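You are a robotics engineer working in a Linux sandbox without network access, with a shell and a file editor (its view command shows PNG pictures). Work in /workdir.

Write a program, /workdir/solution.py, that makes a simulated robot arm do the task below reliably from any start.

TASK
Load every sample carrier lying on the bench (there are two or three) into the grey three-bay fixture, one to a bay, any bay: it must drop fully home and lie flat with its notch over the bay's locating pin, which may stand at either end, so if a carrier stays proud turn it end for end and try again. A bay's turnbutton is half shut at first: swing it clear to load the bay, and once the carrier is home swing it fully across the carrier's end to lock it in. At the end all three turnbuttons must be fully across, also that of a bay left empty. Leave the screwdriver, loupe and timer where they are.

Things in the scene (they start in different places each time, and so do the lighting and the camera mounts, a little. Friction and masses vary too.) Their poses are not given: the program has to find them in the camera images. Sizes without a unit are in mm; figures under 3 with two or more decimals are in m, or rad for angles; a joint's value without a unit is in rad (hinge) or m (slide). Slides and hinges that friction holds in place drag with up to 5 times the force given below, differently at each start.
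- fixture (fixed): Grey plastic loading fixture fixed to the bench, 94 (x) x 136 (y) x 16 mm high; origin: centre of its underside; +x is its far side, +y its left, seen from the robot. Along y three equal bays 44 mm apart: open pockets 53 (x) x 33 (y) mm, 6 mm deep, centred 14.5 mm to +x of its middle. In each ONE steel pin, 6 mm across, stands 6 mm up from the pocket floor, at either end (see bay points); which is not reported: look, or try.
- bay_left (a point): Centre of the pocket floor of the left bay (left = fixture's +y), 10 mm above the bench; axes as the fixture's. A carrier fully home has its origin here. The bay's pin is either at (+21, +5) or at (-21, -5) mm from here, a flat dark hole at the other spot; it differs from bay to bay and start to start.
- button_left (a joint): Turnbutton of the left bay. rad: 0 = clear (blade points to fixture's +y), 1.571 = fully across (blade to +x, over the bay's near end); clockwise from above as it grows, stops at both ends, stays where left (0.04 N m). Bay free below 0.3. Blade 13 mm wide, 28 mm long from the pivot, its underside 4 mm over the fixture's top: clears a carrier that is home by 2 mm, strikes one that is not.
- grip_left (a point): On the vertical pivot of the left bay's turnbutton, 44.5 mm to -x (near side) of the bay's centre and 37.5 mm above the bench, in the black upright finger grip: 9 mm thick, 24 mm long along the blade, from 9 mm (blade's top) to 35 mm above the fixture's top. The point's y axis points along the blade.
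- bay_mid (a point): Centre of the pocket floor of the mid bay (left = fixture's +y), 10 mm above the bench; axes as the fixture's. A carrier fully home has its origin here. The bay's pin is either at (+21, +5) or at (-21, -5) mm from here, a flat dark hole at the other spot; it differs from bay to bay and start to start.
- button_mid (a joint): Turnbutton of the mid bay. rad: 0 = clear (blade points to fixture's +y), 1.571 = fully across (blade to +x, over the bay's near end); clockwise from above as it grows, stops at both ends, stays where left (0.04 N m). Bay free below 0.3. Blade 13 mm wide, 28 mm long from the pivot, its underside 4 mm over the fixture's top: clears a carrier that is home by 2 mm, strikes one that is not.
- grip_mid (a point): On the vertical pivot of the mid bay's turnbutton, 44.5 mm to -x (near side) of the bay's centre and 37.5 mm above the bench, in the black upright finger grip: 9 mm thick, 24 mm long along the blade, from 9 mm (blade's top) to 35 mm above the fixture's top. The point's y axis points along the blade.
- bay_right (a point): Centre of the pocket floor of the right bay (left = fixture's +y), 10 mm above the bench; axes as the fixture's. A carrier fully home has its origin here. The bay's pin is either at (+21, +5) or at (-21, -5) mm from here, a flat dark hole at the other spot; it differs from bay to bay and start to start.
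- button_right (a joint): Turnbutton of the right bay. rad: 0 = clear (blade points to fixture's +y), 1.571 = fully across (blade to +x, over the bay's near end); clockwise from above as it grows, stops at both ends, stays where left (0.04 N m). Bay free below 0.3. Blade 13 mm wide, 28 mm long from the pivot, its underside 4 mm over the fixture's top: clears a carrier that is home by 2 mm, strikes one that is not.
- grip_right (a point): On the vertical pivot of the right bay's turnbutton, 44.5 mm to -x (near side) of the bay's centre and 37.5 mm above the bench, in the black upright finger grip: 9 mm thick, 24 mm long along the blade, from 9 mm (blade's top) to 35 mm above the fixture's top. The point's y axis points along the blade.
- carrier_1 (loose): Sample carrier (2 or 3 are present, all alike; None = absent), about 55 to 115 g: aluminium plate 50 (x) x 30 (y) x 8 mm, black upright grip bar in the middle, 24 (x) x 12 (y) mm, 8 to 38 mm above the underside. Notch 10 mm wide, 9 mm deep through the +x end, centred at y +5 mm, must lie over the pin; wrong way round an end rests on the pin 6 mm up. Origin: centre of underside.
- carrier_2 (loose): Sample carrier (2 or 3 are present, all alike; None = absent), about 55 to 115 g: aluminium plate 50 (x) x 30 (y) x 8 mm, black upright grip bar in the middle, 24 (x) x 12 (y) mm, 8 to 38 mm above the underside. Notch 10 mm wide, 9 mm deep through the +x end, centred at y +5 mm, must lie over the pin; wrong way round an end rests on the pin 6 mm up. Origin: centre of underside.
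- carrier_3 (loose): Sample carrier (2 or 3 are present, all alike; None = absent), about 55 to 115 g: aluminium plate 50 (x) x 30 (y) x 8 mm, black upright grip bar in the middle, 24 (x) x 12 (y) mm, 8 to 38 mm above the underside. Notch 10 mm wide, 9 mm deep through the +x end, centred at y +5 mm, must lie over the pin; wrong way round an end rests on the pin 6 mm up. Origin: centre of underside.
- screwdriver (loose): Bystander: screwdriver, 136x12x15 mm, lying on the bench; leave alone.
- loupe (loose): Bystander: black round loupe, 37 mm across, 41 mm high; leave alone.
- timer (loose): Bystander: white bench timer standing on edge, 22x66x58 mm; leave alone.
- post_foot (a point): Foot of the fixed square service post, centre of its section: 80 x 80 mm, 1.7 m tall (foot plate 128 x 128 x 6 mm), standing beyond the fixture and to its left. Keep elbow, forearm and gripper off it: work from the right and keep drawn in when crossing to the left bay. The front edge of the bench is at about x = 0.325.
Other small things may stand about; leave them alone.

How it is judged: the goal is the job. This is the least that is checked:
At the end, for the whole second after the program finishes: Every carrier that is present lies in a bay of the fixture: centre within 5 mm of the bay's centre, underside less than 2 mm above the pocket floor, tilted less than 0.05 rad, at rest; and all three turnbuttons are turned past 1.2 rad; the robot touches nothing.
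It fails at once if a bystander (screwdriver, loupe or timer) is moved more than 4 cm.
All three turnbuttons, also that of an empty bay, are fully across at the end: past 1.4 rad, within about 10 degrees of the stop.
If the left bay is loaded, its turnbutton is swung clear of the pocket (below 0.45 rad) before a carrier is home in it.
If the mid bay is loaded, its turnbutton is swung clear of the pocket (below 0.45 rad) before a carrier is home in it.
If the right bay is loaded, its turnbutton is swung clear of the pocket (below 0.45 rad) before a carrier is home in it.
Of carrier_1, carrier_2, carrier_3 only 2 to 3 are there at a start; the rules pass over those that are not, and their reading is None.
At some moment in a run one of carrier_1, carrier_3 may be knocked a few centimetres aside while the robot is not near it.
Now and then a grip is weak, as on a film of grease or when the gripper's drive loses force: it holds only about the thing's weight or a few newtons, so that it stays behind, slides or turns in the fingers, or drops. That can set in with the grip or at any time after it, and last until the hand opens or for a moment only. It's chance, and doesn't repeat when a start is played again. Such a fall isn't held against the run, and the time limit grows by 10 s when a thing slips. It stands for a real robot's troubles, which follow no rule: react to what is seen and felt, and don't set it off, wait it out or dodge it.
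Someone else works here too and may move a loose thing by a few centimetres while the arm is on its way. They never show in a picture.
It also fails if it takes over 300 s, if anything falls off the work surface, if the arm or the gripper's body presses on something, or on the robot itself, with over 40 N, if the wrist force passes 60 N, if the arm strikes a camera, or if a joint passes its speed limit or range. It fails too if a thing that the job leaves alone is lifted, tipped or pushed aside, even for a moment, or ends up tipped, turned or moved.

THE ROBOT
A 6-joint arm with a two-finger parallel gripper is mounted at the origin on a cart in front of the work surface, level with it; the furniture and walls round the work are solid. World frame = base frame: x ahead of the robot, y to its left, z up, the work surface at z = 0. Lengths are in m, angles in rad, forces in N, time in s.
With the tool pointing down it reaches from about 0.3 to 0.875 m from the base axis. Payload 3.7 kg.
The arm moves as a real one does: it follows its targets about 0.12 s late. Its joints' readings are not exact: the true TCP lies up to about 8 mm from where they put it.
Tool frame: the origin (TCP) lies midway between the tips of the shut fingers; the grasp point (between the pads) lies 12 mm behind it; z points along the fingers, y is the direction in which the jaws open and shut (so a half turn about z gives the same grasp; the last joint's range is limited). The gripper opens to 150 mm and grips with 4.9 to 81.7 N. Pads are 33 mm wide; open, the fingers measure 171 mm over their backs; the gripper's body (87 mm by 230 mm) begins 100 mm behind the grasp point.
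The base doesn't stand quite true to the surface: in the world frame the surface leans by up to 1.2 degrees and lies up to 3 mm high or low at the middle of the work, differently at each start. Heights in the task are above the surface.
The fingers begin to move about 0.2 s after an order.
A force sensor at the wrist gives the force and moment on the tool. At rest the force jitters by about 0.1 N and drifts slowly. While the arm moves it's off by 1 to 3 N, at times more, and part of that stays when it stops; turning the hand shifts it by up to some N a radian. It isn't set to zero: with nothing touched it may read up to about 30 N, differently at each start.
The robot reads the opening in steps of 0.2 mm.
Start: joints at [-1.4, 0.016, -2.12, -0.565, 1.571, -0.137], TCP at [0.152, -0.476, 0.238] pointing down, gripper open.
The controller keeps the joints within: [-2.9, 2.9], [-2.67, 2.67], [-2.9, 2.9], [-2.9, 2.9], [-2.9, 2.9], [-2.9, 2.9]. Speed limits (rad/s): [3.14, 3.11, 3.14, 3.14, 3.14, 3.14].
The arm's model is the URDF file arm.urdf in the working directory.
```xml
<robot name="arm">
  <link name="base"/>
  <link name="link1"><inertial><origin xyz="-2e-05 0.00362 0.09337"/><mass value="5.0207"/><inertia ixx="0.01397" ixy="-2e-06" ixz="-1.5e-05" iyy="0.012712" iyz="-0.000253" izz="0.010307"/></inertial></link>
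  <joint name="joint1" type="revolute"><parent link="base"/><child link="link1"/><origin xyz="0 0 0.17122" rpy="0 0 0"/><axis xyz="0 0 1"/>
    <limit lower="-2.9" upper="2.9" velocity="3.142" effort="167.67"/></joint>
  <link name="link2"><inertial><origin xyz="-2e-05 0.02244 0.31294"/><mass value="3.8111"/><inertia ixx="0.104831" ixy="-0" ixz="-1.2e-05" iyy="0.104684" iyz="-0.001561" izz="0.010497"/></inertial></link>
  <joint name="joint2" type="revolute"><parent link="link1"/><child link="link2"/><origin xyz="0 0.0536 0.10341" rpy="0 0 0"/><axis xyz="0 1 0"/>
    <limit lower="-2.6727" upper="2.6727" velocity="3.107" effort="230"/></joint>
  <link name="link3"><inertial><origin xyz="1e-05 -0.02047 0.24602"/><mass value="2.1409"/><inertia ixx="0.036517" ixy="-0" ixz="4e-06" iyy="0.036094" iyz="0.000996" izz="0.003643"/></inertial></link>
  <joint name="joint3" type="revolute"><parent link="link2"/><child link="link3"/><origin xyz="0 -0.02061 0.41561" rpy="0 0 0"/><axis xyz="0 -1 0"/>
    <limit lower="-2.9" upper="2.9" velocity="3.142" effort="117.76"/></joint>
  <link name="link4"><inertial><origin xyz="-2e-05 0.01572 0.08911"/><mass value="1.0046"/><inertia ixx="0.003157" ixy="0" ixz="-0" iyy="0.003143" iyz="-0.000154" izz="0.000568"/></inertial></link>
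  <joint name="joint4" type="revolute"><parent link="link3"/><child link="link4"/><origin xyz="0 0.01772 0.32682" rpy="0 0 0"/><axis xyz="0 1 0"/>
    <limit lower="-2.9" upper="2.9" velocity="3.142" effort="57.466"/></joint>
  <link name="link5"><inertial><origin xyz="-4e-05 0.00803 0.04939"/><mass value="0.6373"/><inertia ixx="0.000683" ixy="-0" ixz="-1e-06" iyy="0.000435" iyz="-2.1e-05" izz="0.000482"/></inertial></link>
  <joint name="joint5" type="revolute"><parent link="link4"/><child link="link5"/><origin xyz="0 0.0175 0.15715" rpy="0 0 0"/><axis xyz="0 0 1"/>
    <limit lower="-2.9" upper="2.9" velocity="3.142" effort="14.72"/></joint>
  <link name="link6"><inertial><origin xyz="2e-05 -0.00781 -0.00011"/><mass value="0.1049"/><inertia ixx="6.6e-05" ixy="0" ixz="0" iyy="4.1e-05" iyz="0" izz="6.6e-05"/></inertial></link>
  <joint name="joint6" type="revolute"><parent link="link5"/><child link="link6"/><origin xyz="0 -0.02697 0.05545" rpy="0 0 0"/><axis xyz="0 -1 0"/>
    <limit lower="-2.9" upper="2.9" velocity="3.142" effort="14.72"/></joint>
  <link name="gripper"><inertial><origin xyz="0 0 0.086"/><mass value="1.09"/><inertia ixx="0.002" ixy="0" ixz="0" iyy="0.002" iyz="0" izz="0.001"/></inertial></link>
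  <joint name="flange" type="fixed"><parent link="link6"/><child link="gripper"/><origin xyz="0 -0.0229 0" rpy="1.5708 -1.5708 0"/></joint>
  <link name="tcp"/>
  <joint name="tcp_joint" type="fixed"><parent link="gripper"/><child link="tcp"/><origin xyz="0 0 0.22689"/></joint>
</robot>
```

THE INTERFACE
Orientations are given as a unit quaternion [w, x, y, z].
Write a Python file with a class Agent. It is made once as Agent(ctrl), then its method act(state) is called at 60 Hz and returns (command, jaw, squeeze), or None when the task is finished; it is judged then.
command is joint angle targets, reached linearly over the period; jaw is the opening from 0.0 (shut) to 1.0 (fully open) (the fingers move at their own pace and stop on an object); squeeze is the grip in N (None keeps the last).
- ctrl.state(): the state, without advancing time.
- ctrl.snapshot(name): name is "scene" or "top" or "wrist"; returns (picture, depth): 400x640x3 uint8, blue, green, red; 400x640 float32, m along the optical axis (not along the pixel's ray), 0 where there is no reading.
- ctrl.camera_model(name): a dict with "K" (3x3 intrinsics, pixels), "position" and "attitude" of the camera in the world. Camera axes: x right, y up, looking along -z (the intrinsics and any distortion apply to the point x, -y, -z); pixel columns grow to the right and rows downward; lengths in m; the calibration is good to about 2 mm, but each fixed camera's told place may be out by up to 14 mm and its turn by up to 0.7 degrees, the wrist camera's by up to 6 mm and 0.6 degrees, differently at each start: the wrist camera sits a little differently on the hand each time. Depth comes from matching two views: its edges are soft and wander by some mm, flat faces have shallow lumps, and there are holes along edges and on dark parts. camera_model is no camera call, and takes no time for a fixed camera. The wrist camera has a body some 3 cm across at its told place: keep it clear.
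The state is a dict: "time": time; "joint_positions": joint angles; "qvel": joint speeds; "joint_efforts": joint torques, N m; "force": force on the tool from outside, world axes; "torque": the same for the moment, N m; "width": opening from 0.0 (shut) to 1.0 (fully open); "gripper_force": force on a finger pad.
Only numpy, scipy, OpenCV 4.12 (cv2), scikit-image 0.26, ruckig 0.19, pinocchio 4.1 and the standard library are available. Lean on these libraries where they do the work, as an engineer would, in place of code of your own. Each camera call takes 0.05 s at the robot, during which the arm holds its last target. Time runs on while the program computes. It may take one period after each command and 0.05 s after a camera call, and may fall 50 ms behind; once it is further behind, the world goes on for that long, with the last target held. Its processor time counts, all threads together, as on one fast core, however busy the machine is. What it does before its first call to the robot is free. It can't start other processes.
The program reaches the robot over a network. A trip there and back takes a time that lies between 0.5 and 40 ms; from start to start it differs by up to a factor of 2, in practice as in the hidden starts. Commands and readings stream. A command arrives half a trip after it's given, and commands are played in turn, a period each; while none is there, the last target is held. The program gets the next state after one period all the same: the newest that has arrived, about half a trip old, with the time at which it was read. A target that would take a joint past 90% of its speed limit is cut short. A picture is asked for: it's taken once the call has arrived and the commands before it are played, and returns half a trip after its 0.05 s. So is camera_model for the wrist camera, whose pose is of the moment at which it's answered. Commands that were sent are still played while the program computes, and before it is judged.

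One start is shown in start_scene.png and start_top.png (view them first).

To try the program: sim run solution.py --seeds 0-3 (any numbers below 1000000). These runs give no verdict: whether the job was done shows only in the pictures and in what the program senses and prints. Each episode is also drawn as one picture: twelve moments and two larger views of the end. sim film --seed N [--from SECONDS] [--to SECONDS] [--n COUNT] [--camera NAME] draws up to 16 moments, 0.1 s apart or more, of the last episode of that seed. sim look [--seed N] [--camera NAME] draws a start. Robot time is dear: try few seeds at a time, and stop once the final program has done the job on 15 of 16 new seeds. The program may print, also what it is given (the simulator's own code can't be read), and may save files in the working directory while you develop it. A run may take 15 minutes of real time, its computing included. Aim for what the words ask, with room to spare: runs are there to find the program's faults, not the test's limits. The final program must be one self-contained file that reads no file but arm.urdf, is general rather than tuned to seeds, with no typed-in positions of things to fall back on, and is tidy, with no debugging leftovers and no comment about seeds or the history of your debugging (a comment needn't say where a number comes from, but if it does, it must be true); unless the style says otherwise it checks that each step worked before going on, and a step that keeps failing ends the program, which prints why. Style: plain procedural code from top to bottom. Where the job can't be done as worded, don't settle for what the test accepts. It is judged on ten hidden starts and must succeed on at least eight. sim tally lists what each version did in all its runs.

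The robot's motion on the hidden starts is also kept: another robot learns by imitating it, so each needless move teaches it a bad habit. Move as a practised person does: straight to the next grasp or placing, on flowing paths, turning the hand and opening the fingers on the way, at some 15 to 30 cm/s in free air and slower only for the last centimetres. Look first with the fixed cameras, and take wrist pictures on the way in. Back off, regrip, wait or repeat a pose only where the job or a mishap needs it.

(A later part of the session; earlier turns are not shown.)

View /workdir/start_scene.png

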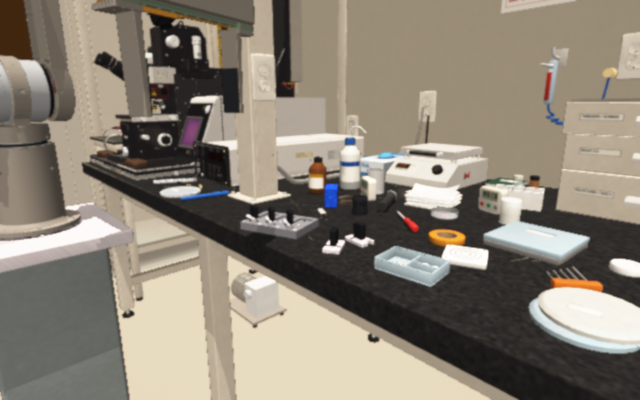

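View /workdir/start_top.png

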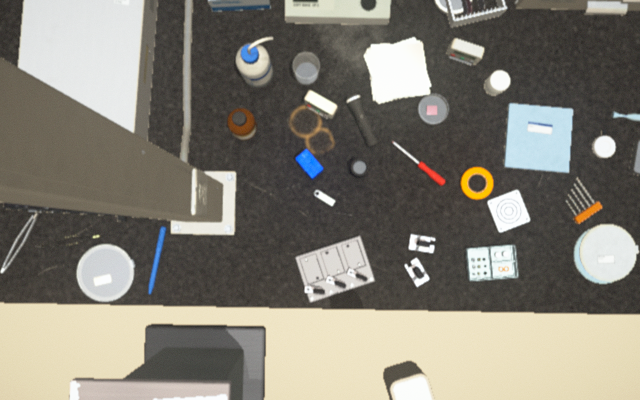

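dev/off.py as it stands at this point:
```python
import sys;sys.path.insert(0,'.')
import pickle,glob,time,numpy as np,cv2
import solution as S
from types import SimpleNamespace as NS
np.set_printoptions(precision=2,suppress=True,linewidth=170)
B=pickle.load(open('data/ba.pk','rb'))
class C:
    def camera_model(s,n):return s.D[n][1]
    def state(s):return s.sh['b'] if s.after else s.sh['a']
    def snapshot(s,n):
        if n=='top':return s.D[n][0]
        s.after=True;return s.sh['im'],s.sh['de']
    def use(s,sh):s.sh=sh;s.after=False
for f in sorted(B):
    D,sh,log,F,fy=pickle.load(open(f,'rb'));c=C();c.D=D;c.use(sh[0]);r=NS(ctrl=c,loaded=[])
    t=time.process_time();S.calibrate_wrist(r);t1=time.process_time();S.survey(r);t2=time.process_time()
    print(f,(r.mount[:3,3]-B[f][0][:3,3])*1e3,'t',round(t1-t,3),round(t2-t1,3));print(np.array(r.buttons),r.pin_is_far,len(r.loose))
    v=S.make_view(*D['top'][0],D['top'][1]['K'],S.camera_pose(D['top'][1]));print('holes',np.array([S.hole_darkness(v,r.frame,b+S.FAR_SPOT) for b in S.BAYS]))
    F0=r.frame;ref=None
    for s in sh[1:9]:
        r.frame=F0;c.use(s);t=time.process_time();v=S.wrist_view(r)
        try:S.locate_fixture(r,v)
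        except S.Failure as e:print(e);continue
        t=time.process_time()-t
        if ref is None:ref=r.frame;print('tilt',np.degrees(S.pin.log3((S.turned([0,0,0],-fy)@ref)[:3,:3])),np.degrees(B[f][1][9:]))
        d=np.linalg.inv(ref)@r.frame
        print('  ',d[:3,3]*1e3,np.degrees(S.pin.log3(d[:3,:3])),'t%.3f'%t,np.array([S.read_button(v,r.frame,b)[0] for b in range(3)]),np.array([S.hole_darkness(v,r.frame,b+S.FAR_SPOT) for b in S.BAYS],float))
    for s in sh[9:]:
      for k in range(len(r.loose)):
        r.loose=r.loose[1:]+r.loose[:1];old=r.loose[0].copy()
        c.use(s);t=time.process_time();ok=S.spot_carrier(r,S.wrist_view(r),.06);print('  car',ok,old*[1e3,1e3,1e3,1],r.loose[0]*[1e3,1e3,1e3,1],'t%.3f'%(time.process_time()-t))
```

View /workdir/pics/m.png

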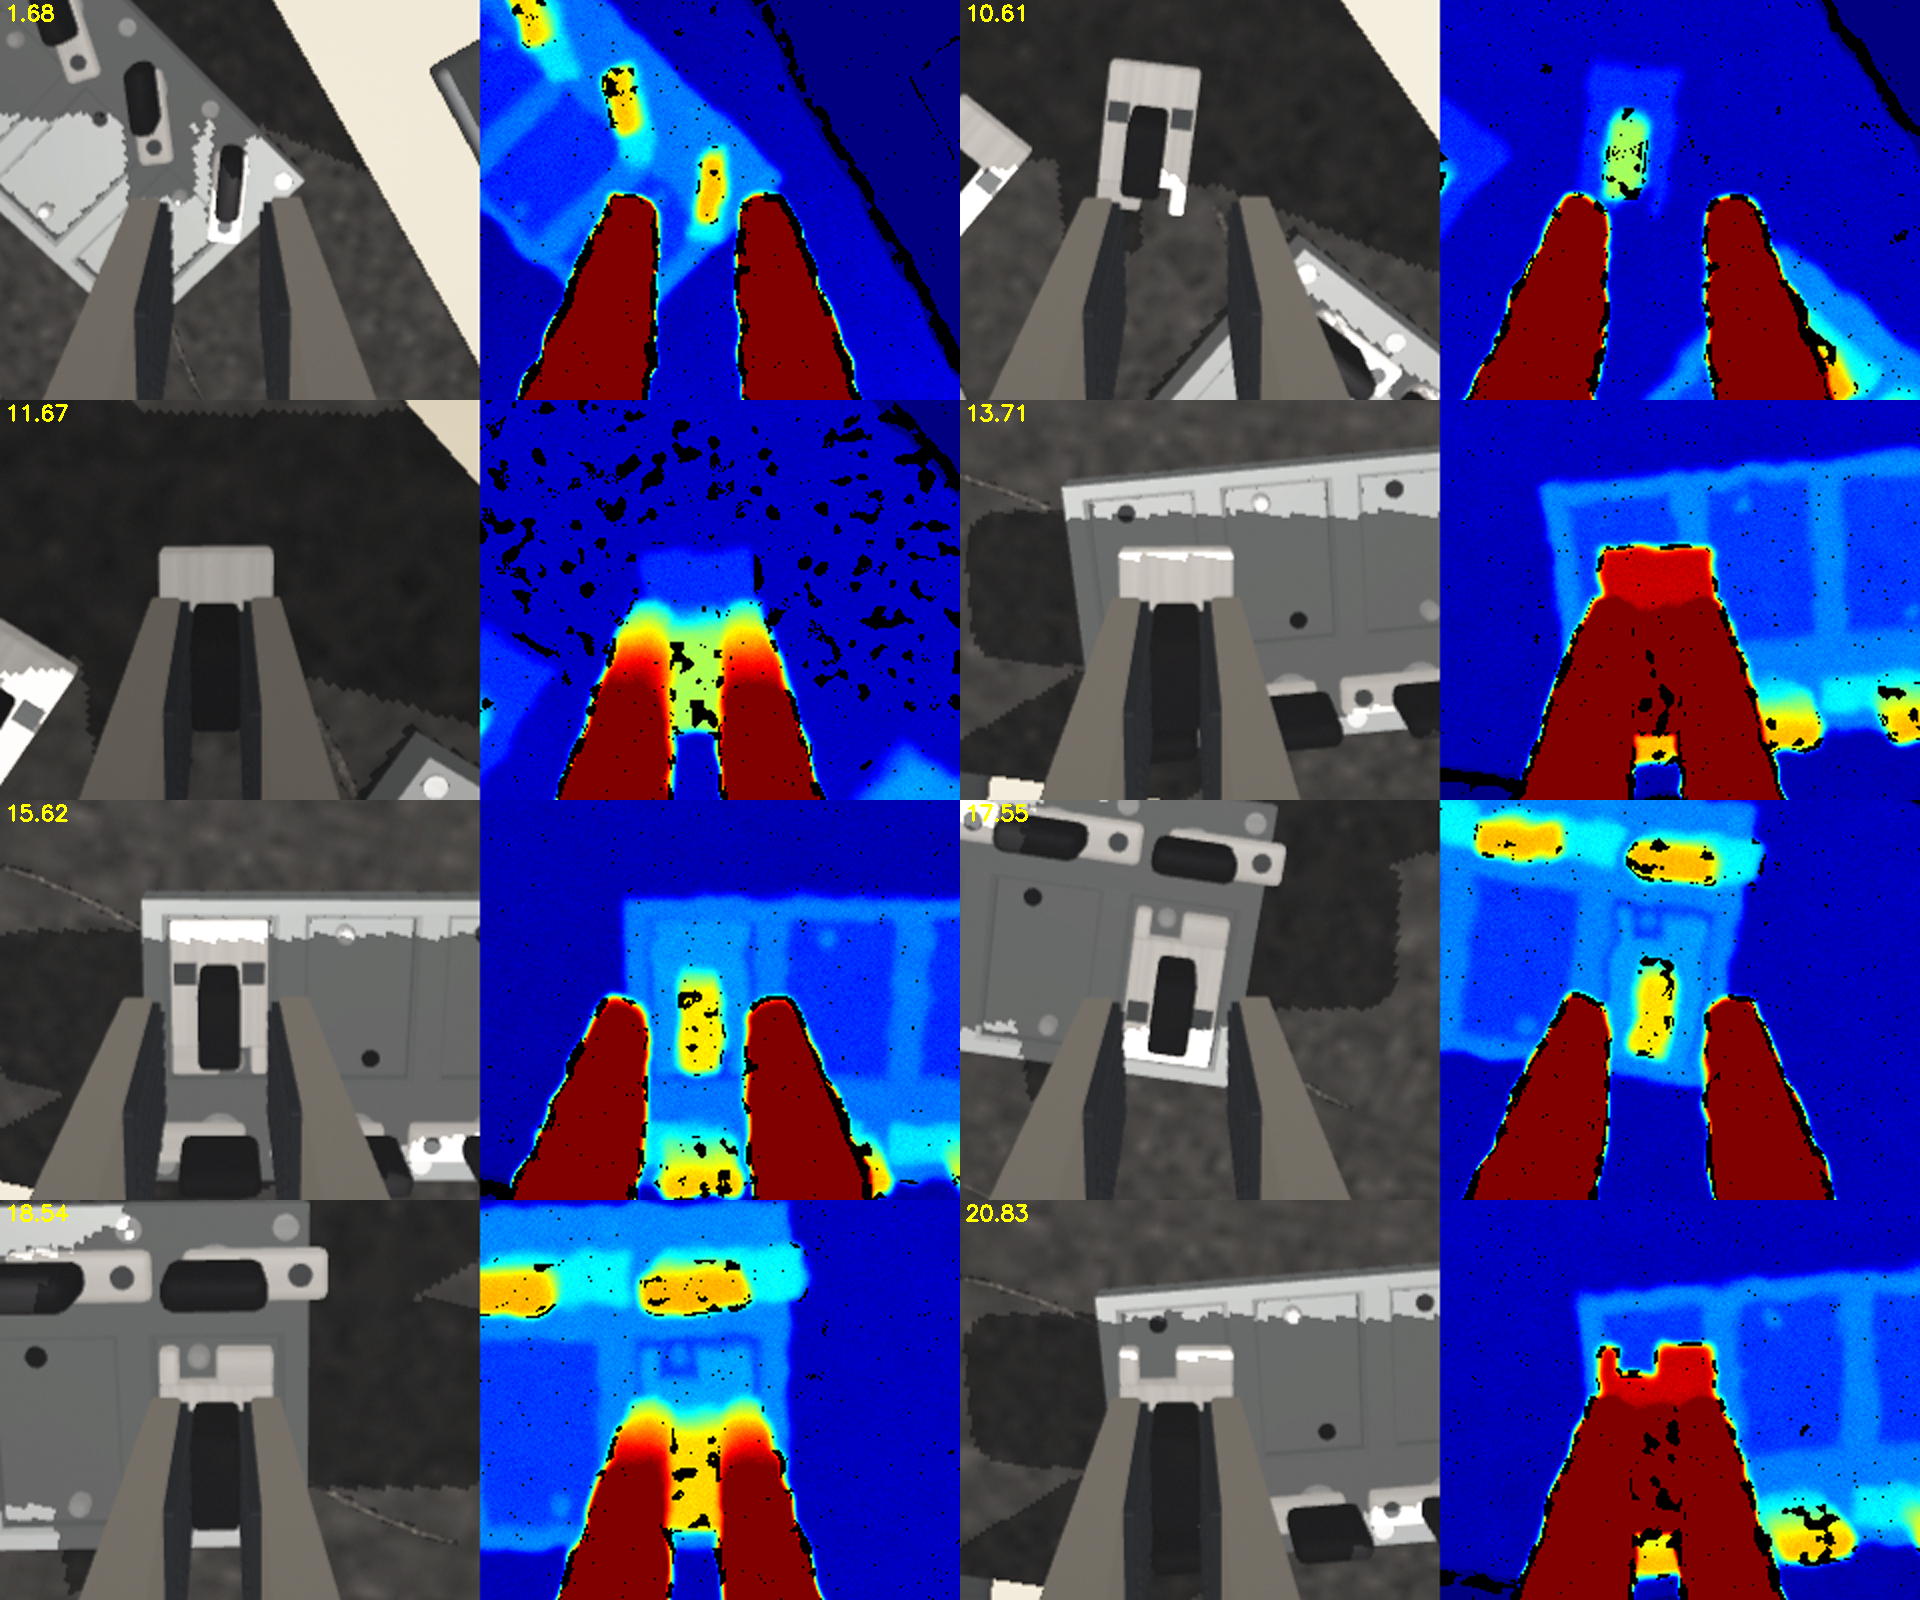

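```bash
cd /workdir; cat > dev/tim.py <<'E'
exec(open('dev/off.py').read().split('for f in sorted')[0])
from scipy.interpolate import CubicHermiteSpline as H
def at(r,s,t):
    q=H(*([s[k][key] for k in'ab'] for key in("time","joint_positions","qvel")))(t)
    c.use(s);v=S.wrist_view(r);v.hand=S.forward(q);v.camera=v.hand@r.mount;v.world=np.linalg.inv(v.camera);return v
for f in sorted(B):
    D,sh,log,F,fy=pickle.load(open(f,'rb'));c=C();c.D=D;c.use(sh[0]);r=NS(ctrl=c,loaded=[])
    S.calibrate_wrist(r);S.survey(r);c.use(sh[8]);S.locate_fixture(r,S.wrist_view(r));F0=r.frame;s=sh[9];o=[]
    ts=s['b']['time']-np.array([.056,.05,.044])
    for t in ts:
        r.frame=F0;S.locate_fixture(r,at(r,s,t));d=np.linalg.inv(F0)@r.frame;o.append([*d[:3,3]*1e3,np.degrees(S.yaw_of(d))])
    o=np.array(o);t=np.polyval(np.polyfit(o[:,3],ts,1),0);print('after a %.4f before b %.4f'%(t-s['a']['time'],s['b']['time']-t),o[1])
for f in sorted(glob.glob('data/r_*')):
    M,sh,log,F=pickle.load(open(f,'rb'));sh=[s for s in sh if s['name']=='wrist'][1:];r=NS(ctrl=c,mount=sh[0]['mount'],wrist_K=M['wrist']['K']);F0=sh[1]['frame'];print(f)
    for s in sh:
        c.use(s);v=S.wrist_view(r);h=np.linalg.inv(F0)@v.hand
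        hid=S.cover(v.hidden.copy(),v,v.hand,S.HELD_CORNERS,3) if s['b']['width']<.1 else v.hidden
        fr,n=S.fine_fit(v,F0,S.with_lower_edges(v,F0,S.FIXTURE_EDGES),[2e-3,2e-3,2e-3,0,0,.005],(5,3,1.5),hid);d=np.linalg.inv(F0)@fr
        vel=(S.forward(s['b']['joint_positions'])-S.forward(s['a']['joint_positions']))[:3,3]/(s['b']['time']-s['a']['time'])
        if abs(h[1,3])<.07:print('%.1f'%s['b']['time'],h[:3,3]*1e3,'%.2f'%S.yaw_of(h),'v',vel*1e3,n,d[:3,3]*1e3,'%.2f'%np.degrees(S.yaw_of(d)),'dt%.3f'%(s['b']['time']-s['a']['time']))
E
python dev/tim.py
```

```text
after a 0.0172 before b 0.0495 [ 0.   -0.69  0.54 -0.05]
after a 0.0154 before b 0.0513 [ 0.41 -0.36  0.03  0.12]
after a 0.0117 before b 0.0550 [-0.35 -1.61  1.95  0.46]
after a 0.0275 before b 0.0475 [ 0.31 -0.52  0.53 -0.23]
after a 0.0245 before b 0.0505 [-0.17 -0.29  0.76  0.04]
after a 0.0245 before b 0.0505 [ 0.27 -0.27  0.43  0.04]
data/r_472004.pk
1.7 [-33.35  38.55 131.  ] -2.36 v [107.71  72.18  -0.56] 175 [ 0. -0.  0.] 0.00 dt0.083
13.7 [ 8.84 33.63 78.9 ] -0.09 v [  5.47 102.71  -1.29] 165 [-2.01  0.04  0.08] 0.26 dt0.075
15.6 [13.63 44.   65.77] 0.00 v [ 12.05 -12.53 145.1 ] 145 [-2.16 -0.08  0.11] 0.26 dt0.075
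17.6 [13.34 44.96 77.19] -3.00 v [-0.15 -0.04 -0.09] 139 [-2.32 -1.12  0.58] -0.12 dt0.083
18.5 [13.73 42.3  27.76] 3.13 v [ 0.17 -2.38  2.16] 83 [-1.58 -1.99 -0.02] 0.39 dt0.075
20.8 [13.27 43.41 79.06] -0.08 v [-0.42  0.18  0.05] 151 [-2.01  0.04  0.01] 0.24 dt0.075
24.0 [15.73 45.9  77.86] -3.06 v [0.87 0.11 0.33] 131 [-2.26 -1.21  0.44] 0.04 dt0.083
27.3 [15.03 43.56 77.89] -0.09 v [-0.39 -1.11  0.37] 150 [-2.03 -0.03  0.07] 0.27 dt0.075
29.1 [13.76 44.2  65.3 ] 0.00 v [ 11.78 -13.38 143.93] 145 [-2.14 -0.1   0.11] 0.27 dt0.075
31.0 [13.46 44.83 77.08] -3.00 v [-0.33 -0.1  -0.34] 138 [-2.29 -1.14  0.5 ] -0.12 dt0.083
32.0 [18.16 41.5  30.94] -3.11 v [ 0.1  -0.61  1.17] 136 [-1.69 -1.92  0.28] 0.47 dt0.075
32.5 [17.79 42.04 64.  ] -3.11 v [  0.06  -0.54 153.1 ] 135 [-1.89 -1.59  0.26] 0.47 dt0.075
35.7 [15.44 43.19 78.04] -0.08 v [ 0.24 -0.75  0.27] 151 [-1.69 -0.15  0.08] 0.67 dt0.083
38.9 [14.26 45.03 77.44] -3.04 v [-0.65  0.64 -0.56] 131 [-1.9  -1.27  0.46] 0.50 dt0.075
40.6 [16.11 44.16 67.44] -3.14 v [ 11.3  -13.12 134.79] 139 [-1.81 -1.59  1.71] 0.49 dt0.083
40.7 [16.68 43.15 76.76] -3.14 v [ 0.82 -1.15 39.94] 143 [-2.   -1.44  0.25] 0.47 dt0.075
41.7 [17.55 40.87 30.55] -3.10 v [-0.2  -0.12  0.96] 136 [-1.7  -1.86  0.28] 0.49 dt0.075
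43.9 [15.97 42.48 78.92] -0.08 v [-1.17  0.97  0.05] 151 [-1.71 -0.17 -0.03] 0.67 dt0.083
47.1 [14.52 45.11 77.86] -3.04 v [ 0.01  0.03 -0.07] 131 [-1.92 -1.23  0.48] 0.52 dt0.075
50.3 [15.57 44.09 77.64] -0.08 v [-0.09 -0.22  0.13] 147 [-2.04  0.    0.03] 0.24 dt0.075
52.1 [14.88 44.7  67.74] 0.00 v [ 10.92 -12.75 134.55] 145 [-2.08 -0.22  1.31] 0.23 dt0.083
54.0 [14.53 45.49 77.14] -2.99 v [ 0.37 -0.29  0.32] 134 [-1.83 -1.36  0.37] 0.49 dt0.075
55.0 [16.36 42.06 30.59] -3.07 v [-0.06  0.47  0.28] 120 [-1.59 -1.86  0.33] 0.45 dt0.075
55.6 [16.28 42.12 75.35] -3.10 v [-2.94  3.32 79.1 ] 135 [-2.06 -1.39  1.  ] 0.35 dt0.083
57.6 [15.37 43.93 65.27] -3.14 v [ 11.98 -13.36 146.49] 129 [-1.89 -1.49  0.33] 0.55 dt0.075
data/r_483945.pk
1.5 [-43.95  58.7  130.62] -2.31 v [109.   103.47   0.29] 198 [ 0.   -0.   -0.01] 0.00 dt0.075
13.3 [ 9.26 36.5  78.07] -3.11 v [ -2.81 113.69  -0.29] 141 [-0.73 -0.41 -0.15] -0.02 dt0.075
15.2 [14.38 44.79 65.45] 3.14 v [ 12.19 -12.93 143.97] 136 [-0.83 -0.53 -0.11] -0.05 dt0.075
17.1 [14.11 45.49 76.93] -0.14 v [-0.31  0.12 -0.18] 151 [-1.48 -0.08 -0.34] 0.02 dt0.075
18.1 [13.1  42.75 27.96] -0.03 v [ 0.97 -1.87  2.37] 123 [-1.89 -0.49 -0.02] 0.03 dt0.075
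18.6 [12.37 43.54 65.17] -0.02 v [ 11.06 -12.42 150.54] 138 [-1.56 -0.32  1.15] 0.07 dt0.083
20.6 [11.57 44.32 66.05] 0.00 v [ 12.5  -13.7  146.69] 145 [-1.6  -0.18 -0.33] -0.01 dt0.075
24.4 [ 17.37 -14.55  80.57] -3.05 v [-104.35  120.86   -1.21] 146 [-0.93 -0.47  0.39] -0.05 dt0.075
26.3 [14.69  0.69 67.37] 3.14 v [ 11.07 -12.65 139.63] 145 [-0.87 -0.7   1.51] -0.01 dt0.083
26.4 [14.79 -0.43 76.97] 3.14 v [ 1.43 -1.39 41.22] 145 [-0.93 -0.51  0.23] -0.07 dt0.075
27.3 [16.72 -1.66 28.3 ] 3.12 v [ 0.13 -0.13  1.7 ] 119 [-0.8  -0.79  0.35] -0.02 dt0.075
29.6 [12.75  0.38 78.93] -0.07 v [-1.94 -1.33  0.6 ] 164 [-1.5  -0.28  0.21] 0.43 dt0.083
32.8 [12.3   0.72 78.29] -3.05 v [ 1.    1.1  -0.19] 146 [-0.83 -0.47  0.24] -0.03 dt0.075
34.6 [14.6   0.5  66.82] 3.14 v [ 10.8  -12.72 138.68] 145 [-0.84 -0.53  0.34] -0.04 dt0.075
34.7 [14.7  -0.63 76.77] 3.14 v [ 1.78 -2.08 45.82] 145 [-0.88 -0.5   0.47] -0.04 dt0.075
35.7 [15.7  -1.95 27.9 ] 3.12 v [ 0.3  -0.24  0.7 ] 117 [-0.77 -0.82  0.38] -0.02 dt0.075
36.3 [15.08 -2.06 66.09] 3.12 v [  4.74  -5.32 150.44] 145 [-0.89 -0.65  1.65] 0.01 dt0.083
38.2 [13.8   0.29 66.78] -3.14 v [ 10.99 -12.41 145.27] 147 [-0.81 -0.55  0.23] -0.07 dt0.075
38.3 [13.93 -0.9  77.43] -3.14 v [ 2.21 -3.01 51.95] 147 [-0.87 -0.51  0.21] -0.01 dt0.075
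39.3 [14.16 -1.66 28.93] 3.11 v [ 0.63 -0.8   1.75] 116 [-0.76 -0.78  0.34] -0.01 dt0.075
39.9 [13.69 -1.77 68.48] 3.12 v [  7.05  -8.04 143.  ] 145 [-0.86 -0.57  0.29] -0.06 dt0.075
41.7 [13.3   0.17 67.99] 3.14 v [ 10.71 -12.4  135.73] 147 [-0.8  -0.68  1.6 ] -0.08 dt0.083
43.6 [13.14  1.01 77.44] -0.14 v [0.37 0.03 0.05] 163 [-1.45 -0.15  0.21] 0.02 dt0.075
44.6 [11.29 -1.77 28.02] -0.02 v [ 0.54 -1.89  2.27] 137 [-1.89 -0.52  0.51] 0.04 dt0.075
46.9 [12.88 -0.27 79.43] -3.07 v [1.3  1.14 0.1 ] 145 [-0.82 -0.37  0.29] -0.45 dt0.083
50.1 [12.63  0.24 78.13] -0.10 v [-0.37  0.08 -0.39] 166 [-1.52 -0.18  0.19] 0.02 dt0.075
53.3 [12.21  0.82 78.07] -3.06 v [1.05 0.59 0.39] 146 [-0.82 -0.36  0.28] -0.47 dt0.083
55.0 [14.83  0.45 65.09] 3.13 v [ 11.54 -13.41 147.13] 145 [-0.86 -0.57  0.27] -0.05 dt0.075
```

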